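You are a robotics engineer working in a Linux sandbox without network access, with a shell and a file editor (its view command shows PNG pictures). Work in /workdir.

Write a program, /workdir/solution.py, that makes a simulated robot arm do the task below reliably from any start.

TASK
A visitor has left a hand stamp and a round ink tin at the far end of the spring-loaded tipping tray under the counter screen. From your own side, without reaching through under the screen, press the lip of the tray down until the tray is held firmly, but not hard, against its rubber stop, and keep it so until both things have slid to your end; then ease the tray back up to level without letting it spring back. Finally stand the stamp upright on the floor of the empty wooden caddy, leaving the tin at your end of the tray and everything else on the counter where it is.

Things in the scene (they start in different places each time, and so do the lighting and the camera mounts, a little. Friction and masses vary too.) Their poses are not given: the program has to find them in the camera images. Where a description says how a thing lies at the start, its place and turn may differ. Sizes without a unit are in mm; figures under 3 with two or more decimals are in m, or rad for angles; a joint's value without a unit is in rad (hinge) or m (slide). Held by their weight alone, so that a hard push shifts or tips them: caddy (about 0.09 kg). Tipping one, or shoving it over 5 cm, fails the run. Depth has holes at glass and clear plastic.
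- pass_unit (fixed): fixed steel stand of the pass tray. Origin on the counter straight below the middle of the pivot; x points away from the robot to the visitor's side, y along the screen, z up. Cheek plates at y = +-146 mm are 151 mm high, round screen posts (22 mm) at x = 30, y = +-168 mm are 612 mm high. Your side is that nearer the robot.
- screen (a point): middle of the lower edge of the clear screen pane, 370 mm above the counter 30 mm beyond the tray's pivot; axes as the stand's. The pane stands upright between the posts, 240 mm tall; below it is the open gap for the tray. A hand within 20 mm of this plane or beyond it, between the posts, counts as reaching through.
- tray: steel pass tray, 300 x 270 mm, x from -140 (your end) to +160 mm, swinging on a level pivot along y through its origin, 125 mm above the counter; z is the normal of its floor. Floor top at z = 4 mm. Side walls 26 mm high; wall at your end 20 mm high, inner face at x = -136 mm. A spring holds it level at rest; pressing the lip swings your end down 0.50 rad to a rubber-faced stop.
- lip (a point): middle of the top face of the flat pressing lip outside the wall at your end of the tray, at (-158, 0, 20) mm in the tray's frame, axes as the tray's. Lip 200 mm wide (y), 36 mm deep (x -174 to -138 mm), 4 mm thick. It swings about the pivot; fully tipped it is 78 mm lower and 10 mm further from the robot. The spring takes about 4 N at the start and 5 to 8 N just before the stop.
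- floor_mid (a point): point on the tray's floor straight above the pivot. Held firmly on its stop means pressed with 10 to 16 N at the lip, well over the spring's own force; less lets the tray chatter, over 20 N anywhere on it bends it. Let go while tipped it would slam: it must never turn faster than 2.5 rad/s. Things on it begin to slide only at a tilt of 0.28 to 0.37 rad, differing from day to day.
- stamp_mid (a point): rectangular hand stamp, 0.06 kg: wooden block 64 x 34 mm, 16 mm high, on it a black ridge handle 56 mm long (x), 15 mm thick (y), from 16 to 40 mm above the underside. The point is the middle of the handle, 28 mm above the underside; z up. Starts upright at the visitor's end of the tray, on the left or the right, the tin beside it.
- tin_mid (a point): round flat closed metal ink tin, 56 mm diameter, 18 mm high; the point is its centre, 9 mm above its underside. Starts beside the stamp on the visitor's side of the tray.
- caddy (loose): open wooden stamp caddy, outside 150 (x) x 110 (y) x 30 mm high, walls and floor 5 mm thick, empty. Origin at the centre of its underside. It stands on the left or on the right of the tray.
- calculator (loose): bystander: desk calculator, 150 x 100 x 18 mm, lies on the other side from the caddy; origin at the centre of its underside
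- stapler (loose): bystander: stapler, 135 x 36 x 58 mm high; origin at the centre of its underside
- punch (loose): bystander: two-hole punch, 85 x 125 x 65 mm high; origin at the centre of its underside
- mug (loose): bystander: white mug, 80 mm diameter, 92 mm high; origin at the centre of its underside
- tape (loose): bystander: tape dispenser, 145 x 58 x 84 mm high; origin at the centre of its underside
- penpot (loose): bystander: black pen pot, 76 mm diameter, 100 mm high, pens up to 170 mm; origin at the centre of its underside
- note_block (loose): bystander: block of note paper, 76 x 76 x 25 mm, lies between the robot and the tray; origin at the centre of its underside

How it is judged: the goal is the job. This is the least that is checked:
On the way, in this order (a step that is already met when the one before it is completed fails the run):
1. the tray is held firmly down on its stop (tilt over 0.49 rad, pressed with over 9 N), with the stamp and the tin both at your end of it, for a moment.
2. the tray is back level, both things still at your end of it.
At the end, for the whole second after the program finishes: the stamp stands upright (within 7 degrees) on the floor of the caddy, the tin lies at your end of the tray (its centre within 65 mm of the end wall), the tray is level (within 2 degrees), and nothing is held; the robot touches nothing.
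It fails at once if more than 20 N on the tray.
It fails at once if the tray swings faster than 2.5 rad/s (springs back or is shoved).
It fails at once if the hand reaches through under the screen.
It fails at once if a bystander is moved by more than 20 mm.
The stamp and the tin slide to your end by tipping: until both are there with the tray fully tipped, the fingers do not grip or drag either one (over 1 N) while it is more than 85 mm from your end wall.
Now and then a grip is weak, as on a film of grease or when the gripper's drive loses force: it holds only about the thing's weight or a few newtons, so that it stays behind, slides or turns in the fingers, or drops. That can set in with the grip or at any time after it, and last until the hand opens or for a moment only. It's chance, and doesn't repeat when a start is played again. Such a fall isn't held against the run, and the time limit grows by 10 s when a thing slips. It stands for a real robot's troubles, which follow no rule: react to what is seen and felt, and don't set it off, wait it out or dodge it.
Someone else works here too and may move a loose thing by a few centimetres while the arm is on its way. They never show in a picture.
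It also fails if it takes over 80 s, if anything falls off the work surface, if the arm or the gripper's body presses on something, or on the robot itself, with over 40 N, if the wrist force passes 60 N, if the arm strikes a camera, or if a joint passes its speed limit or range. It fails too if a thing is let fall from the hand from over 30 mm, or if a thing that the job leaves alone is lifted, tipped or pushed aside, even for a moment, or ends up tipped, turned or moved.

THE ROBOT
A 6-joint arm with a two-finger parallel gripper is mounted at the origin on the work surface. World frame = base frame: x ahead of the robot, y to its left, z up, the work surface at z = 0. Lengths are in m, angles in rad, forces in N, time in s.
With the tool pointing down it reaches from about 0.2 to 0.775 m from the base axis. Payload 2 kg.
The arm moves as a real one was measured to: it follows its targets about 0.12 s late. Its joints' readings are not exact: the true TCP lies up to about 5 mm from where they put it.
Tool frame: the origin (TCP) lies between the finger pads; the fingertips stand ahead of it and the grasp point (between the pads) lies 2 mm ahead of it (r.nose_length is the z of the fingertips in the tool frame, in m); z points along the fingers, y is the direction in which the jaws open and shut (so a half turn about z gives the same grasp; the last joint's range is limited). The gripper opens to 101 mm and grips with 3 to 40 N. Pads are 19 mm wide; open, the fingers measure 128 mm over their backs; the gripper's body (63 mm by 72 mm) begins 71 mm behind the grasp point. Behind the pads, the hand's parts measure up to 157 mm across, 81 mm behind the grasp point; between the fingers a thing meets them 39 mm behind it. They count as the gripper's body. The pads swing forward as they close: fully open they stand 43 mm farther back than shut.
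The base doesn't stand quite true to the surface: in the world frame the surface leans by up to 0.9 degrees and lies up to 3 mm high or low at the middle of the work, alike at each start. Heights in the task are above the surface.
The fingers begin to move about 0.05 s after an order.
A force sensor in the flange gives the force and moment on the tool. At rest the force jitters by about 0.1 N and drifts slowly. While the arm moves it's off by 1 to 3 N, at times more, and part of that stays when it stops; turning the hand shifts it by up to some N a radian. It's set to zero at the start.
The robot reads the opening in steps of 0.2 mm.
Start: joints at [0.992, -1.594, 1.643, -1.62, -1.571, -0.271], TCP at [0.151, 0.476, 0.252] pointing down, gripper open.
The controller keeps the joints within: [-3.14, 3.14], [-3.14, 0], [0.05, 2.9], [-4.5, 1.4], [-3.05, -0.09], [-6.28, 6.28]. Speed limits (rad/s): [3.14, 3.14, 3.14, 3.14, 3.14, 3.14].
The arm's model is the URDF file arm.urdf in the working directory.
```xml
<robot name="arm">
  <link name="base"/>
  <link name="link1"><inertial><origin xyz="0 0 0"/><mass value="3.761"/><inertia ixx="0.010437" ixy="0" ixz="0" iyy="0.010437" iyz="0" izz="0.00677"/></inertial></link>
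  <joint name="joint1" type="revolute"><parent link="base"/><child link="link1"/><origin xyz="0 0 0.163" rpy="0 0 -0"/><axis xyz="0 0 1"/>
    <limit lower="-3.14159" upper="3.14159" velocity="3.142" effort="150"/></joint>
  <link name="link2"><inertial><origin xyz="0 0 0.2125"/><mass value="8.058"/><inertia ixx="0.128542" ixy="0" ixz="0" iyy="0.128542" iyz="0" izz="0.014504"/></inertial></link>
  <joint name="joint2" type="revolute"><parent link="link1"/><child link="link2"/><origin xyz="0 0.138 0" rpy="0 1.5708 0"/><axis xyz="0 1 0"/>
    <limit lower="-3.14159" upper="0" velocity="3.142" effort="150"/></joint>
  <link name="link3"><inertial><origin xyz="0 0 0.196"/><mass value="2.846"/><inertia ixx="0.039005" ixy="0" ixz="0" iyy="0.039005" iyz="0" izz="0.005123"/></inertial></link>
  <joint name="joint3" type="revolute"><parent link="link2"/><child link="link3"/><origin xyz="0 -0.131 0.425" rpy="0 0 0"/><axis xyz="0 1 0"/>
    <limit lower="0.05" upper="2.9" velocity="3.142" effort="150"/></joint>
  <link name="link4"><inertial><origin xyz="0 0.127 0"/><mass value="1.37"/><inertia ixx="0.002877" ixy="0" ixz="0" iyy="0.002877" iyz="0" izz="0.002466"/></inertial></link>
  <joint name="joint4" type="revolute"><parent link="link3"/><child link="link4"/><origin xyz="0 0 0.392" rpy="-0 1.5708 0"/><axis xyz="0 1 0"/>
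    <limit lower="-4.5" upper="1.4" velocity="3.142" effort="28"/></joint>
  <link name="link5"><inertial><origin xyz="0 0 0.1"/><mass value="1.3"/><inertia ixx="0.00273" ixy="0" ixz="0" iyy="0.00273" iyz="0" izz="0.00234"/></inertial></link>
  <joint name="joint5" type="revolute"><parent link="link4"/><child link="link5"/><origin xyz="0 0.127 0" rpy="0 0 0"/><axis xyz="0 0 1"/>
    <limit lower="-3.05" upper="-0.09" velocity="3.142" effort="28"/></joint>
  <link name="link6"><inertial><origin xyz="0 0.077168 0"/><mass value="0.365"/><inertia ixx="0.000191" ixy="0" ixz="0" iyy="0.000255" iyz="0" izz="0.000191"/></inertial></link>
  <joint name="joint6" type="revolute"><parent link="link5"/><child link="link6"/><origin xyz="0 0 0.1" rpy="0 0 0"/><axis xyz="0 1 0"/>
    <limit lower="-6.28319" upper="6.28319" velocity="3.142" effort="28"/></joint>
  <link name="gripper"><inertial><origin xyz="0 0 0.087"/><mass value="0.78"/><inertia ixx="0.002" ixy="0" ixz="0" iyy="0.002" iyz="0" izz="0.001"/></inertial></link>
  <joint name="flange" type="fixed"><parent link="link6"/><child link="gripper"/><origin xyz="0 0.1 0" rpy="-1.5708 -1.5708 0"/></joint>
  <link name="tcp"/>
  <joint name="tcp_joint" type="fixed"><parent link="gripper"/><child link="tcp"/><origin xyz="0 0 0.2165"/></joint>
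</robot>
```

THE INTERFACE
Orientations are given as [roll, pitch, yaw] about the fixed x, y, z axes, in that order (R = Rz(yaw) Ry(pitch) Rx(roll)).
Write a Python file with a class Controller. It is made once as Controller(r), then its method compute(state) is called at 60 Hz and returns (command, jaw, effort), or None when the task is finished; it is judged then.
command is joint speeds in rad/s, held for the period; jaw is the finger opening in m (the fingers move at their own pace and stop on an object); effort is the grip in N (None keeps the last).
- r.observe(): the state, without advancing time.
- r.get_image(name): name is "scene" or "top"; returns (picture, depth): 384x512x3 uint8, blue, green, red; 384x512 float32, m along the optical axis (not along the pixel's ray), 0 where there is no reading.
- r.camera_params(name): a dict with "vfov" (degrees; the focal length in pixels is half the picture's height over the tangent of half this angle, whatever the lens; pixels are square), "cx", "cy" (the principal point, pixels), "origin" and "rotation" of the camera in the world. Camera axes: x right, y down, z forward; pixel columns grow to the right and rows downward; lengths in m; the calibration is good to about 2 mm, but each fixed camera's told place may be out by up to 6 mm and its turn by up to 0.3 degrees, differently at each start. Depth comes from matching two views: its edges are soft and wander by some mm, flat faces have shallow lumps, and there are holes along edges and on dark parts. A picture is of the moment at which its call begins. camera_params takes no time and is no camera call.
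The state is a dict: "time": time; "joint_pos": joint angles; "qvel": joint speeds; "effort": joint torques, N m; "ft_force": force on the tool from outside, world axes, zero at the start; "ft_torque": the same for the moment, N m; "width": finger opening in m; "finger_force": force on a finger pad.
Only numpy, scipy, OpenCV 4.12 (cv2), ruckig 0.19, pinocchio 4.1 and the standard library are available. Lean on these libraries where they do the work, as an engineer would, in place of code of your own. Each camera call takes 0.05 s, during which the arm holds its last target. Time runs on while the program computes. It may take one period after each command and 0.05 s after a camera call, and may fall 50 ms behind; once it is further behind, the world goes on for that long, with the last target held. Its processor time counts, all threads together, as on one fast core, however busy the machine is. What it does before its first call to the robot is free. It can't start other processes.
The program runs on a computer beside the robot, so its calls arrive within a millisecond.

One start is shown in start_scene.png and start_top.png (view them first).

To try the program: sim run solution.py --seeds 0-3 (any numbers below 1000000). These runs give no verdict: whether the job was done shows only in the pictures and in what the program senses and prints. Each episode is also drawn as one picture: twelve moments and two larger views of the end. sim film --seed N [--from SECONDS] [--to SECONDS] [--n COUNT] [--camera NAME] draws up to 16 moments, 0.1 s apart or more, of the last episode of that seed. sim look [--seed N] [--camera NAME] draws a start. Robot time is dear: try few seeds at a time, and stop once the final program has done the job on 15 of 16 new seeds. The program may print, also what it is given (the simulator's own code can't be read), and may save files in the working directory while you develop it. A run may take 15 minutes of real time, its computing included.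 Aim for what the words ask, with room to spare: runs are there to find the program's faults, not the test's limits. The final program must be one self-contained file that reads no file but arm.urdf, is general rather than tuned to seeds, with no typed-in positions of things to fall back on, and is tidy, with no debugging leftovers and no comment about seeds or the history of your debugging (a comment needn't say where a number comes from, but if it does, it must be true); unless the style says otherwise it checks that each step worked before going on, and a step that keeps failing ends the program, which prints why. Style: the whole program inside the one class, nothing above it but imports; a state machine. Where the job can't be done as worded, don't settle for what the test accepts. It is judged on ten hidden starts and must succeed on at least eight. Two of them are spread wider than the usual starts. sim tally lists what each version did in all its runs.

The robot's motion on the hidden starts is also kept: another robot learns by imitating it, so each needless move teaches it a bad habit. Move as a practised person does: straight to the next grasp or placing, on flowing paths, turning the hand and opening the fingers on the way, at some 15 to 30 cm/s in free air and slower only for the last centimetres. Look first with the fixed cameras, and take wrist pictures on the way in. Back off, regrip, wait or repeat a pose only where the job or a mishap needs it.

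View /workdir/start_scene.png

View /workdir/start_top.png

```bash
cd /workdir; ls -la; cat arm.urdf | head -5; sim --help; which sim python python3; nproc
```

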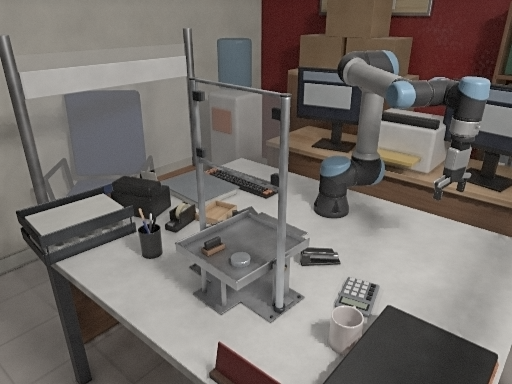

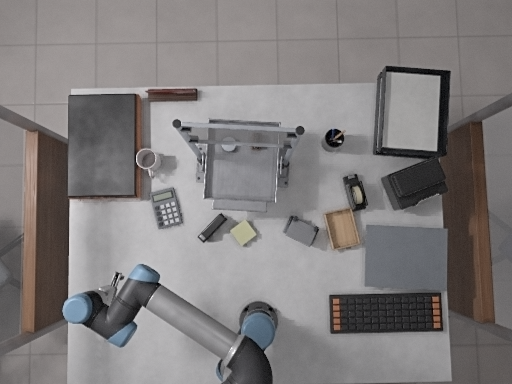

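```text
total 528
drwxr-xr-x  3 agent agent   4096 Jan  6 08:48 .
drwxr-xr-x 23 root  root    4096 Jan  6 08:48 ..
-rw-r--r--  1 agent agent   2854 Jan  1  1970 arm.urdf
drwxr-xr-x  2 agent agent   4096 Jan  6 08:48 pics
-rw-r--r--  1 agent agent 274917 Jan  1  1970 start_scene.png
-rw-r--r--  1 agent agent 244366 Jan  1  1970 start_top.png
<robot name="arm">
  <link name="base"/>
  <link name="link1"><inertial><origin xyz="0 0 0"/><mass value="3.761"/><inertia ixx="0.010437" ixy="0" ixz="0" iyy="0.010437" iyz="0" izz="0.00677"/></inertial></link>
  <joint name="joint1" type="revolute"><parent link="base"/><child link="link1"/><origin xyz="0 0 0.163" rpy="0 0 -0"/><axis xyz="0 0 1"/>
    <limit lower="-3.14159" upper="3.14159" velocity="3.142" effort="150"/></joint>
usage: sim [-h] {run,look,film,tally} ...

positional arguments:
  {run,look,film,tally}

options:
  -h, --help            show this help message and exit
/bin/sim
/bin/python
/bin/python3
4
```

```bash
cd /workdir; sim run --help; sim look --help; sim film --help; mkdir -p dev data; cat > dev/dump.py <<'E'
import numpy as np, pickle, time
class Controller:
    def __init__(s, r):
        s.r=r
        print([a for a in dir(r) if not a.startswith('_')], r.nose_length)
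        d={'state':r.observe()}
        for n in ('scene','top'):
            d[n]=[r.get_image(n) for _ in range(3)]
            d[n+'_p']=r.camera_params(n)
            print(n,d[n+'_p'])
        print(d['state'])
        pickle.dump(d,open('/workdir/data/d_%d.pkl'%(time.time()*1000),'wb'))
    def compute(s,st): return None
E
sim run dev/dump.py --seeds 0-3; ls data pics; python -c "import matplotlib"
```

```text
usage: sim run [-h] [--seeds SEEDS] [--film] program

positional arguments:
  program

options:
  -h, --help     show this help message and exit
  --seeds SEEDS
  --film
usage: sim look [-h] [--seed SEED] [--camera CAMERA]

options:
  -h, --help       show this help message and exit
  --seed SEED
  --camera CAMERA
usage: sim film [-h] [--seed SEED] [--from START] [--to STOP] [--n N]
                [--camera CAMERA]

options:
  -h, --help       show this help message and exit
  --seed SEED
  --from START
  --to STOP
  --n N
  --camera CAMERA
seed 0: ran (1.6 s)
  peaks (forces smoothed over 0.04 s; joint_speed as a share of its limit): {'wrist_N': 0.03, 'joint_speed': 0.0}
  printed:
    ['Unreachable', 'camera_params', 'get_image', 'nose_length', 'observe'] 0.017
    scene {'vfov': 51.359873789587, 'cx': 258.45759070060456, 'cy': 192.70470820686654, 'origin': array([1.37273642, 0.74493705, 0.78059672]), 'rotation': array([-2.02993888, -0.01116414,  2.26264356])}
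    top {'vfov': 45.455968789460606, 'cx': 253.62812671391367, 'cy': 192.30458796413615, 'origin': array([0.36994445, 0.01279284, 1.80885215]), 'rotation': array([-3.06017607, -0.00635895, -1.57810605])}
    {'time': 0.0, 'joint_pos': array([ 0.991692, -1.5939  ,  1.6434  , -1.6203  , -1.5708  , -0.271308]), 'qvel': array([ 0.00131396, -0.00085889, -0.00243467, -0.00170848, -0.00239954,
           -0.00020828]), 'effort': array([-2.85830267e-01, -2.11570126e+01, -2.25259375e+01, -2.41064409e+00,
           -1.16573710e-02,  1.96932533e-03]), 'ft_force': array([0., 0., 0.]), 'ft_torque': array([-4.06850435e-05, -5.72451560e-04,  3.46281902e-04]), 'finger_force': 0.0, 'width': 0.100812}
seed 1: ran (1.6 s)
  peaks (forces smoothed over 0.04 s; joint_speed as a share of its limit): {'wrist_N': 0.03, 'joint_speed': 0.0}
  printed:
    ['Unreachable', 'camera_params', 'get_image', 'nose_length', 'observe'] 0.017
    scene {'vfov': 51.359873789587, 'cx': 258.45759070060456, 'cy': 192.70470820686654, 'origin': array([1.37513148, 0.72331919, 0.74230975]), 'rotation': array([-2.01460587, -0.00974932,  2.24153516])}
    top {'vfov': 45.455968789460606, 'cx': 253.62812671391367, 'cy': 192.30458796413615, 'origin': array([0.35265794, 0.02347785, 1.83003575]), 'rotation': array([-3.05353043e+00, -1.56153266e-03, -1.59091850e+00])}
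    {'time': 0.0, 'joint_pos': array([ 0.991704, -1.5939  ,  1.6434  , -1.6203  , -1.5708  , -0.271296]), 'qvel': array([-0.00061768,  0.00050278, -0.00202268, -0.00066218,  0.00297562,
            0.002229  ]), 'effort': array([-2.84761893e-01, -2.11634730e+01, -2.25234991e+01, -2.40991244e+00,
           -6.21317887e-03,  4.58654751e-03]), 'ft_force': array([0., 0., 0.]), 'ft_torque': array([0.00663504, 0.0044231 , 0.00250016]), 'finger_force': 0.0, 'width': 0.100812}
seed 2: ran (1.6 s)
  peaks (forces smoothed over 0.04 s; joint_speed as a share of its limit): {'wrist_N': 0.03, 'joint_speed': 0.0}
  printed:
    ['Unreachable', 'camera_params', 'get_image', 'nose_length', 'observe'] 0.017
    scene {'vfov': 51.359873789587, 'cx': 258.45759070060456, 'cy': 192.70470820686654, 'origin': array([1.39189564, 0.75101758, 0.7661335 ]), 'rotation': array([-2.0204676 ,  0.02009089,  2.25957121])}
    top {'vfov': 45.455968789460606, 'cx': 253.62812671391367, 'cy': 192.30458796413615, 'origin': array([0.36414142, 0.04046087, 1.83513573]), 'rotation': array([-3.05591349, -0.02422304, -1.55597974])}
    {'time': 0.0, 'joint_pos': array([ 0.991704, -1.5939  ,  1.6434  , -1.6203  , -1.5708  , -0.271296]), 'qvel': array([-0.00096602, -0.00124122,  0.00213894,  0.00046191,  0.00162213,
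           -0.00226222]), 'effort': array([-2.85812568e-01, -2.11678158e+01, -2.25261301e+01, -2.41074230e+00,
           -1.12103298e-02, -3.55022980e-03]), 'ft_force': array([0., 0., 0.]), 'ft_torque': array([-0.00010186,  0.00096393,  0.00072689]), 'finger_force': 0.0, 'width': 0.100812}
seed 3: ran (1.6 s)
  peaks (forces smoothed over 0.04 s; joint_speed as a share of its limit): {'wrist_N': 0.03, 'joint_speed': 0.0}
  printed:
    ['Unreachable', 'camera_params', 'get_image', 'nose_length', 'observe'] 0.017
    scene {'vfov': 51.359873789587, 'cx': 258.45759070060456, 'cy': 192.70470820686654, 'origin': array([1.39113319, 0.73558387, 0.76749858]), 'rotation': array([-2.02346735,  0.00505949,  2.25663696])}
    top {'vfov': 45.455968789460606, 'cx': 253.62812671391367, 'cy': 192.30458796413615, 'origin': array([0.37718037, 0.02366735, 1.83600003]), 'rotation': array([-3.07838894e+00, -4.33264271e-04, -1.54743944e+00])}
    {'time': 0.0, 'joint_pos': array([ 0.991704, -1.5939  ,  1.6434  , -1.6203  , -1.5708  , -0.271296]), 'qvel': array([-0.00142603,  0.00140603,  0.00066832,  0.00101794, -0.00062224,
           -0.00160625]), 'effort': array([-2.89936054e-01, -2.11751121e+01, -2.25272400e+01, -2.40521503e+00,
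           -8.88547177e-03, -7.07876483e-04]), 'ft_force': array([0., 0., 0.]), 'ft_torque': array([-0.0052234 ,  0.00081813,  0.00398193]), 'finger_force': 0.0, 'width': 0.100812}
4 run
data:
d_1799225386950.pkl
d_1799225387007.pkl
d_1799225387018.pkl
d_1799225387033.pkl

pics:
Traceback (most recent call last):
  File "<string>", line 1, in <module>
    import matplotlib
ModuleNotFoundError: No module named 'matplotlib'
```

```bash
cd /workdir; cat > dev/lib.py <<'E'
import numpy as np, pickle, glob, cv2
from scipy.spatial.transform import Rotation as Ro
def load(): return [pickle.load(open(f,'rb')) for f in sorted(glob.glob('/workdir/data/d_*.pkl'))]
def cloud(depth,p):
    f=192/np.tan(np.radians(p['vfov'])/2)
    v,u=np.mgrid[:384,:512]
    P=np.stack([(u-p['cx'])/f*depth,(v-p['cy'])/f*depth,depth],-1)
    return P@Ro.from_euler('xyz',p['rotation']).as_matrix().T+p['origin']
E
cat > dev/v1.py <<'E'
from lib import *
D=load()
rows=[]
for d in D[:2]:
  for n,(x0,x1,y0,y1) in (('top',(130,380,90,270)),('scene',(140,390,160,340))):
    im,dp=d[n][0]; W=cloud(dp,d[n+'_p'])
    z=cv2.applyColorMap(np.clip((W[...,2]+.01)/.2*255,0,255).astype(np.uint8),cv2.COLORMAP_TURBO); z[dp==0]=0
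    rows.append(np.hstack([cv2.resize(a[y0:y1,x0:x1],None,fx=4,fy=4,interpolation=cv2.INTER_CUBIC if a is im else cv2.INTER_NEAREST) for a in (im,z)]))
cv2.imwrite('/workdir/pics/a.png',np.vstack(rows[:2]));cv2.imwrite('/workdir/pics/b.png',np.vstack(rows[2:]))
E
cd dev; python v1.py; ls -R ../data/run ../pics 2>/dev/null; ls ..
```

View /workdir/pics/a.png

View /workdir/pics/b.png

```text
../pics:
a.png
b.png
arm.urdf
data
dev
pics
start_scene.png
start_top.png
```

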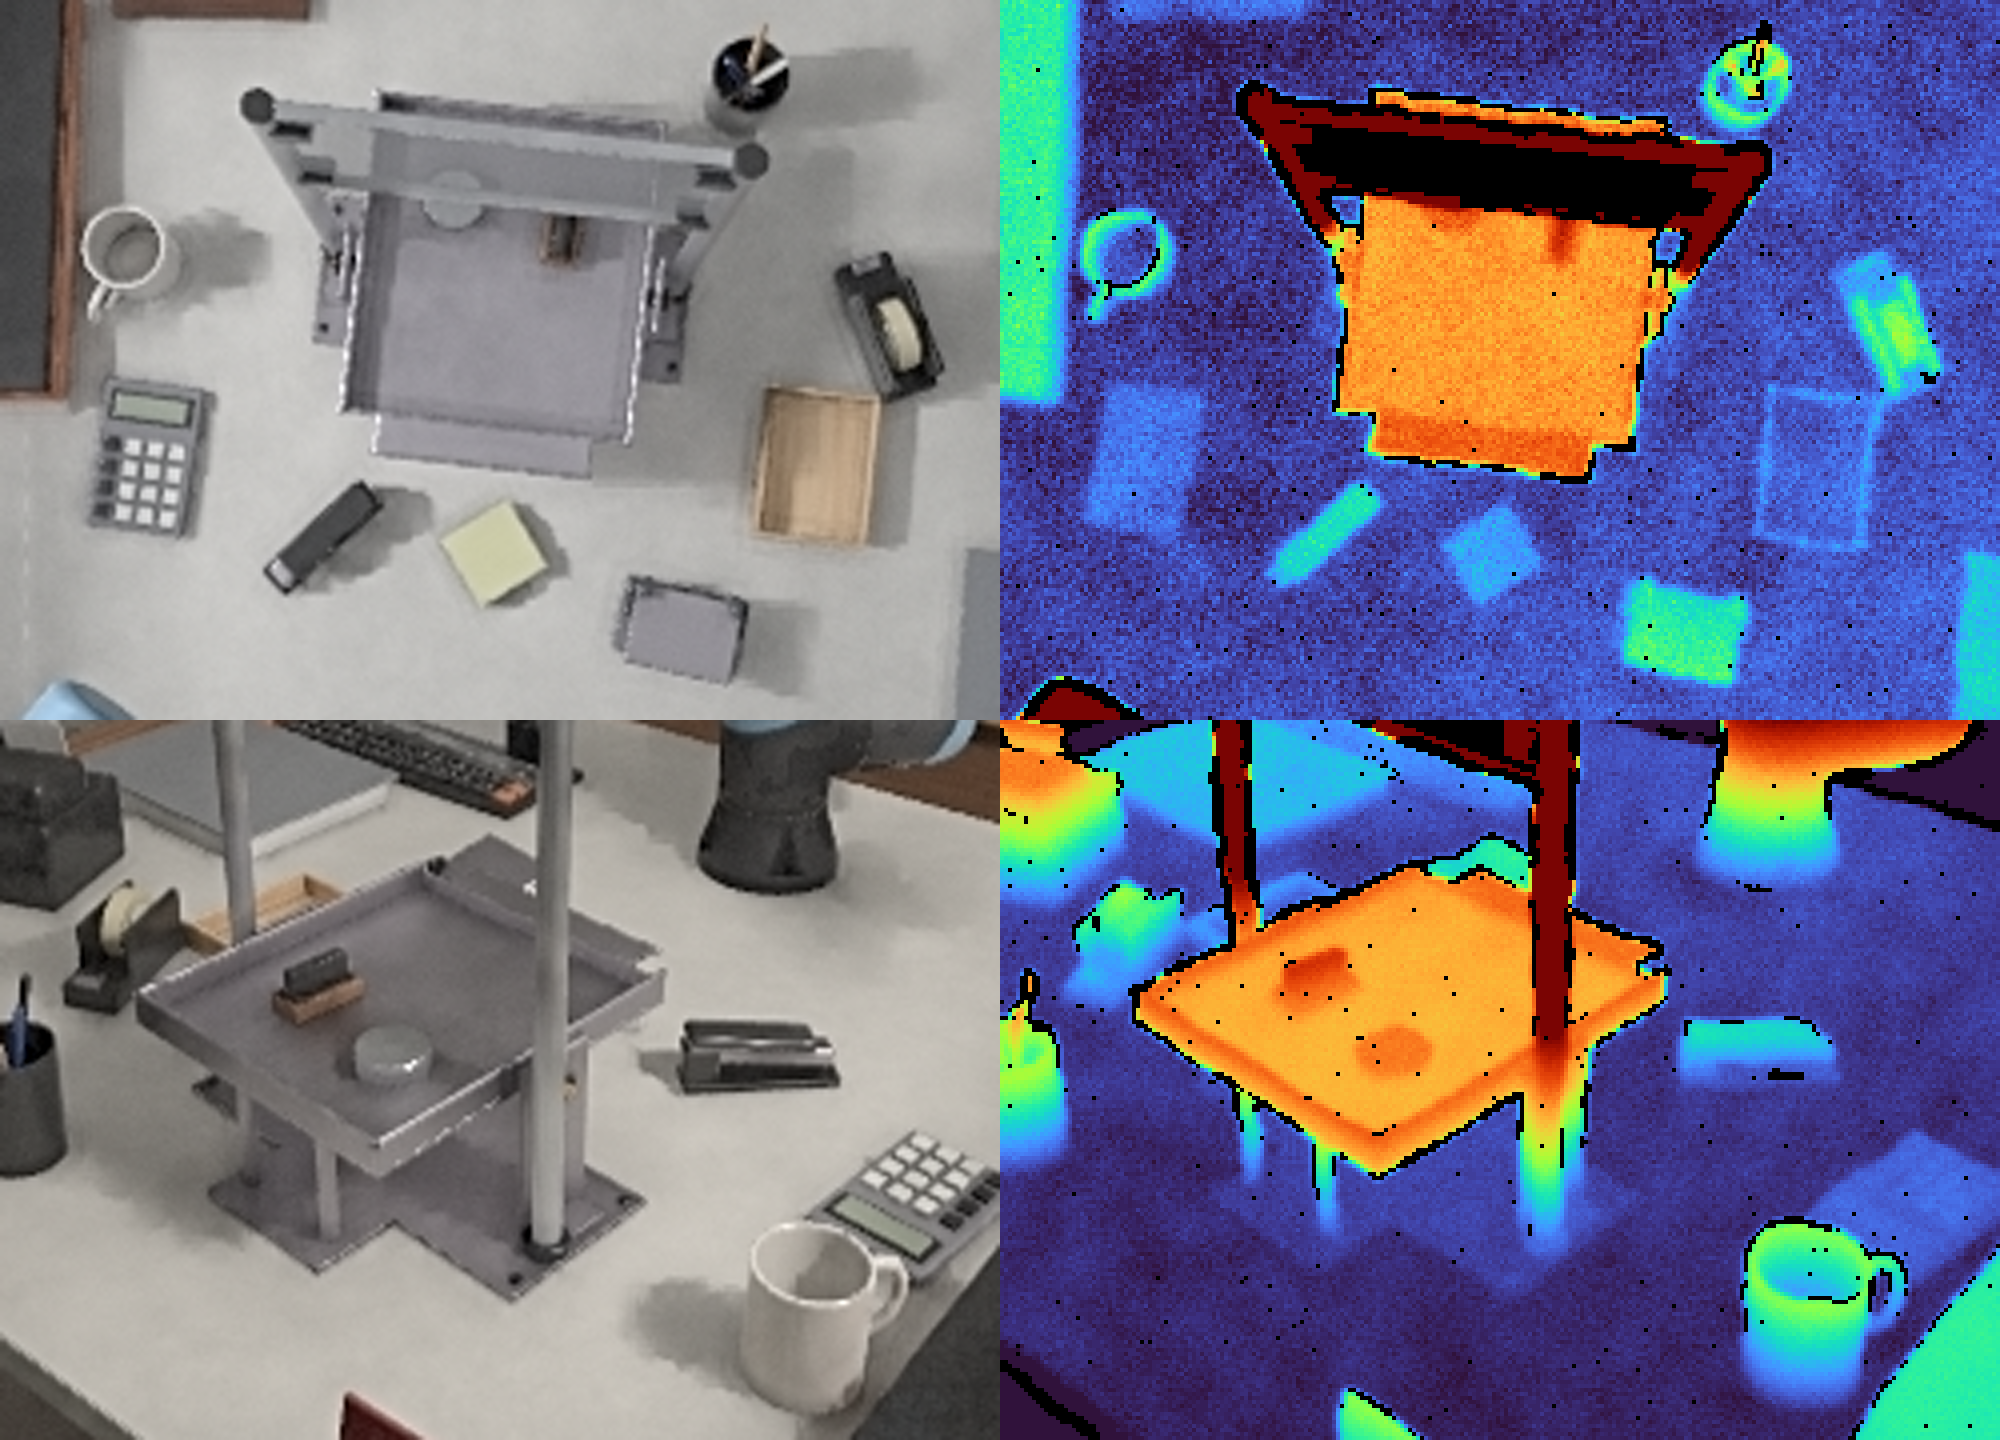

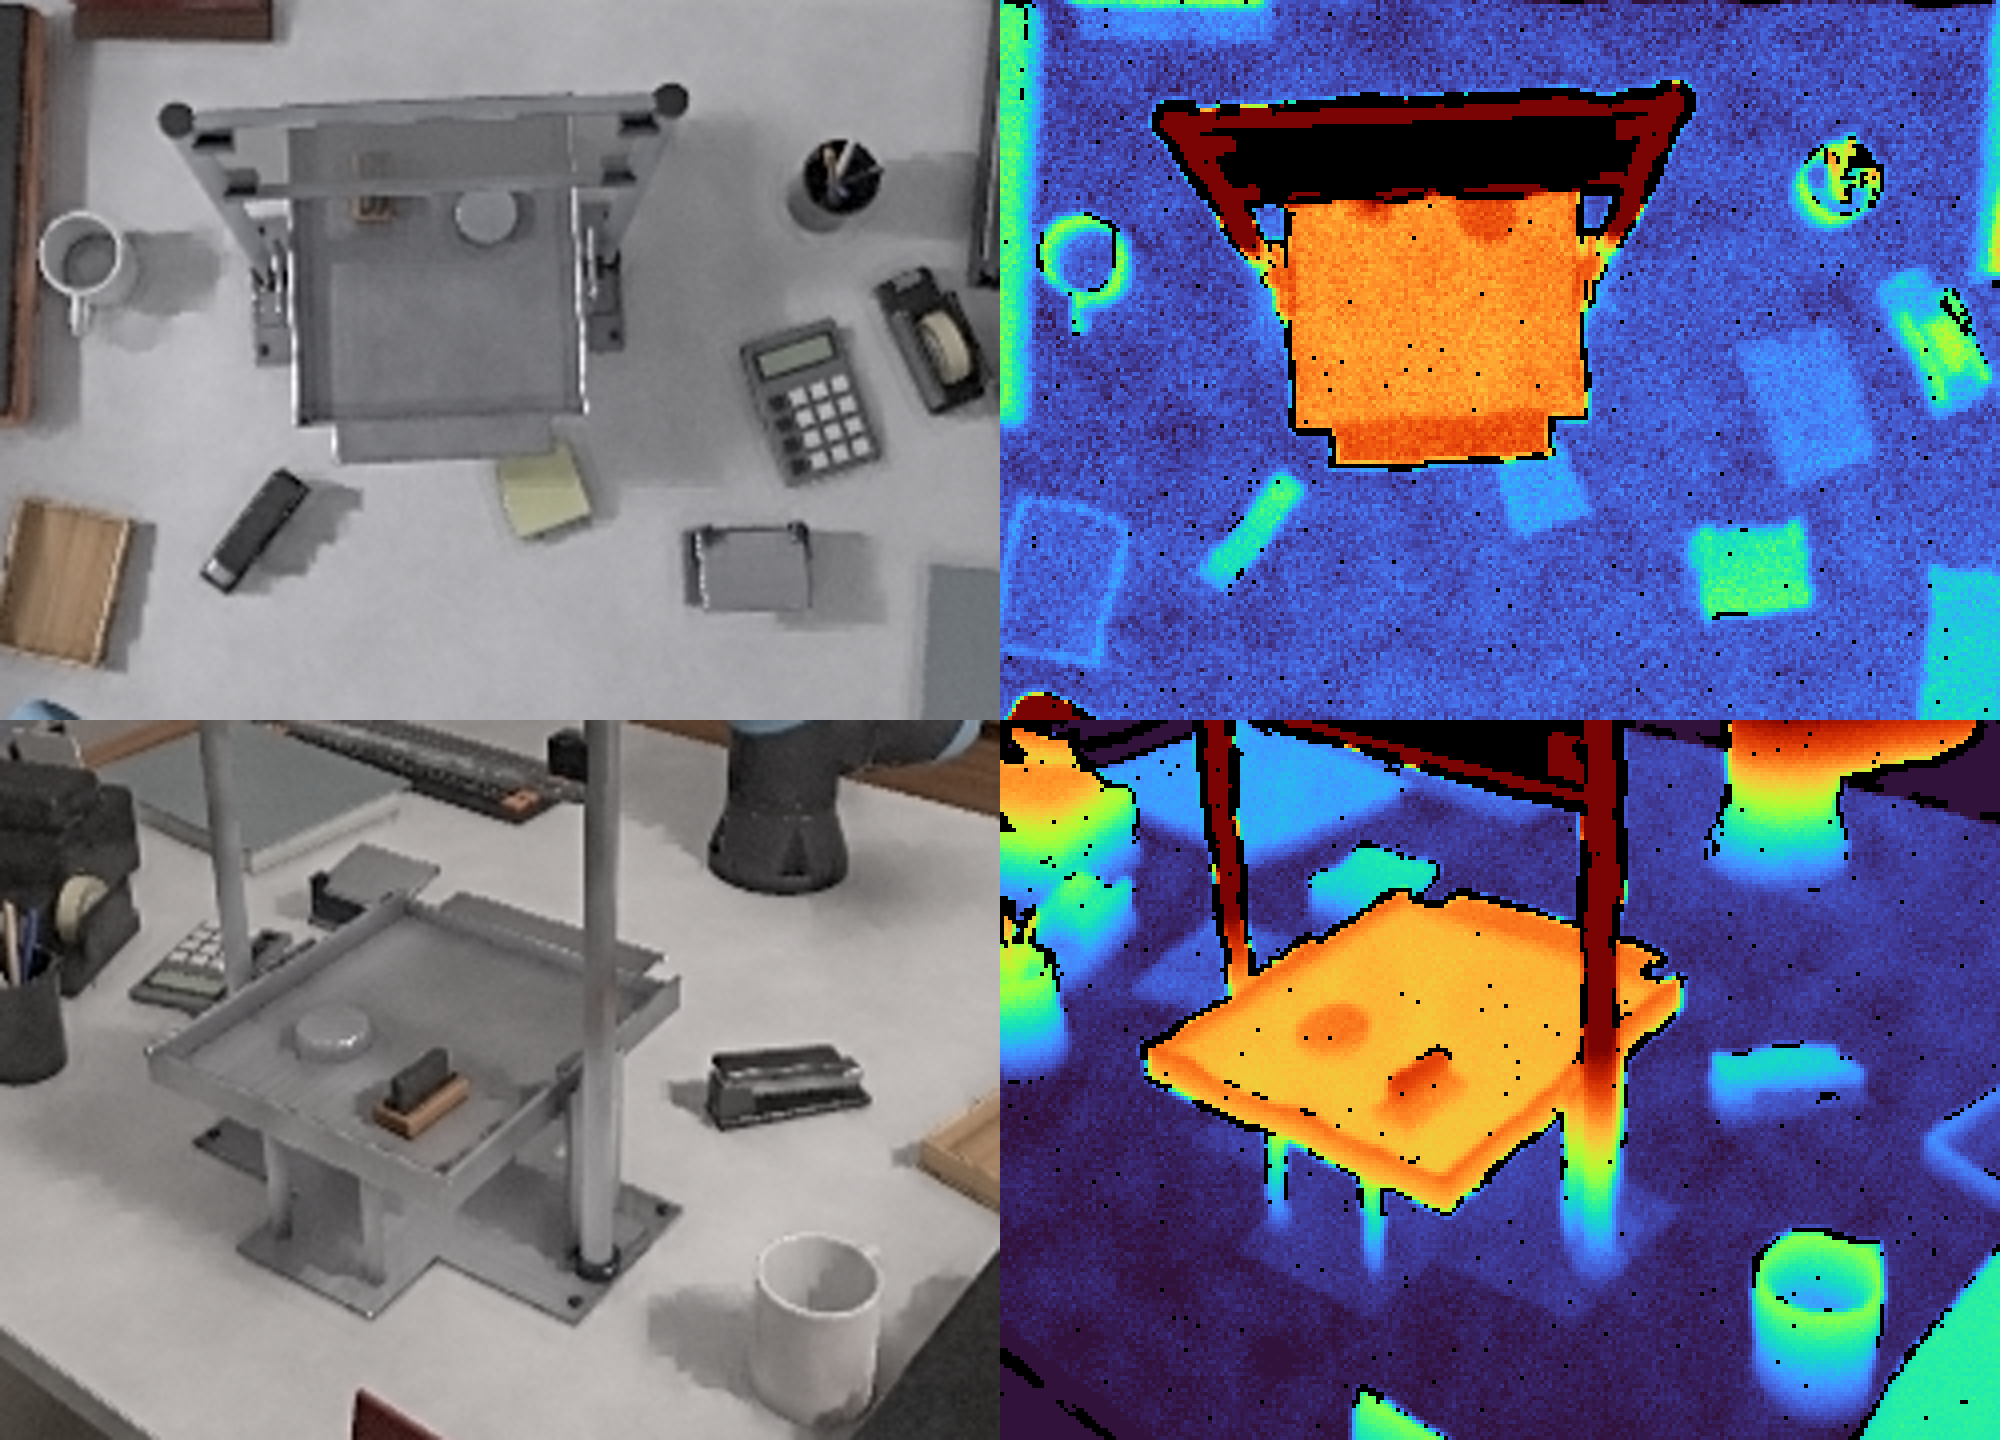

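```bash
cd /workdir; sim run dev/dump.py --seeds 4-15 | grep -c ran; cat > dev/v2.py <<'E'
from lib import *
D=load()
T=[cv2.resize(d['top'][0][0][70:290,100:420],None,fx=1.5,fy=1.5,interpolation=cv2.INTER_CUBIC) for d in D]
cv2.imwrite('/workdir/pics/a.png',np.vstack([np.hstack(T[i:i+4]) for i in range(0,16,4)]))
T=[cv2.resize(d['scene'][0][0][130:350,120:440],None,fx=1.5,fy=1.5,interpolation=cv2.INTER_CUBIC) for d in D]
cv2.imwrite('/workdir/pics/b.png',np.vstack([np.hstack(T[i:i+4]) for i in range(0,16,4)]))
for d in D:
  for n in ('top','scene'):
    W=cloud(d[n][0][1],d[n+'_p']); m=(d[n][0][1]>0)&(abs(W[...,2])<.03)&(W[...,0]>.15)&(W[...,0]<.85)&(abs(W[...,1])<.5)
    P=W[m]
    for th in (.03,.012,.008,.008):
        A=np.c_[P[:,0]-.5,P[:,1],np.ones(len(P))]; c=np.linalg.lstsq(A,P[:,2],rcond=None)[0]; r=P[:,2]-A@c; P=P[abs(r)<th]
    dd=(d[n][0][1]-d[n][1][1])[m&(d[n][1][1]>0)]
    print(n,np.round(c*1000,1),round(r.std()*1000,1),round(np.median(abs(dd))*1048,1),end='   ')
  print()
E
cd dev; python v2.py
```

View /workdir/pics/a.png

View /workdir/pics/b.png

```text
12
top [-10.3 -10.2   4.8] 4.0 4.8   scene [-9.7 -7.9  0.2] 2.7 2.8   
top [-6.1 -4.6  9.2] 3.9 4.8   scene [-10.3  -0.5  -2.7] 2.9 2.8   
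top [-11.   -4.6  -0.5] 3.9 4.9   scene [-14.7  -3.4   6.5] 2.7 2.7   
top [-11.    0.8  -3.7] 4.0 4.9   scene [-8.7 -3.8 -3.8] 2.8 2.7   
top [-9.9 -4.1  2.2] 4.0 4.8   scene [-13.9  -8.1   6.7] 2.9 2.7   
top [-6.9 -5.  -3.5] 3.9 4.8   scene [-13.1  -5.5   3.2] 2.9 2.6   
top [-10.8  -4.7  -4.8] 4.0 4.9   scene [-12.5  -4.3   5.1] 2.9 2.8   
top [-9.1 -9.7  3.7] 4.0 4.9   scene [-9.7 -7.4  2.2] 2.7 2.7   
top [-9.  -5.4 -3.9] 4.0 4.9   scene [ -8.6 -11.    0.3] 2.8 2.7   
top [-9.1 -5.5 -1.2] 4.0 4.9   scene [-9.  -3.  -1.7] 2.8 2.7   
top [-12.1  -7.6  -0. ] 4.0 4.9   scene [-14.   -7.7   0.7] 2.7 2.7   
top [-10.5  -1.5  -9.2] 4.0 5.0   scene [-7.4 -5.2 -1.9] 2.7 2.7   
top [-7.4 -1.9 -0.5] 4.0 4.9   scene [-9.4 -8.2 -0.8] 2.9 2.8   
top [-4.2 -4.   8.5] 4.0 4.8   scene [-7.5 -8.4  2.8] 2.8 2.7   
top [-9.5 -6.1 -2.9] 4.0 4.8   scene [-9.8 -1.8 -1.1] 2.8 2.8   
top [-12.3  -2.4  -1.1] 4.0 4.9   scene [-10.5  -1.4  -8.7] 2.8 2.7
```

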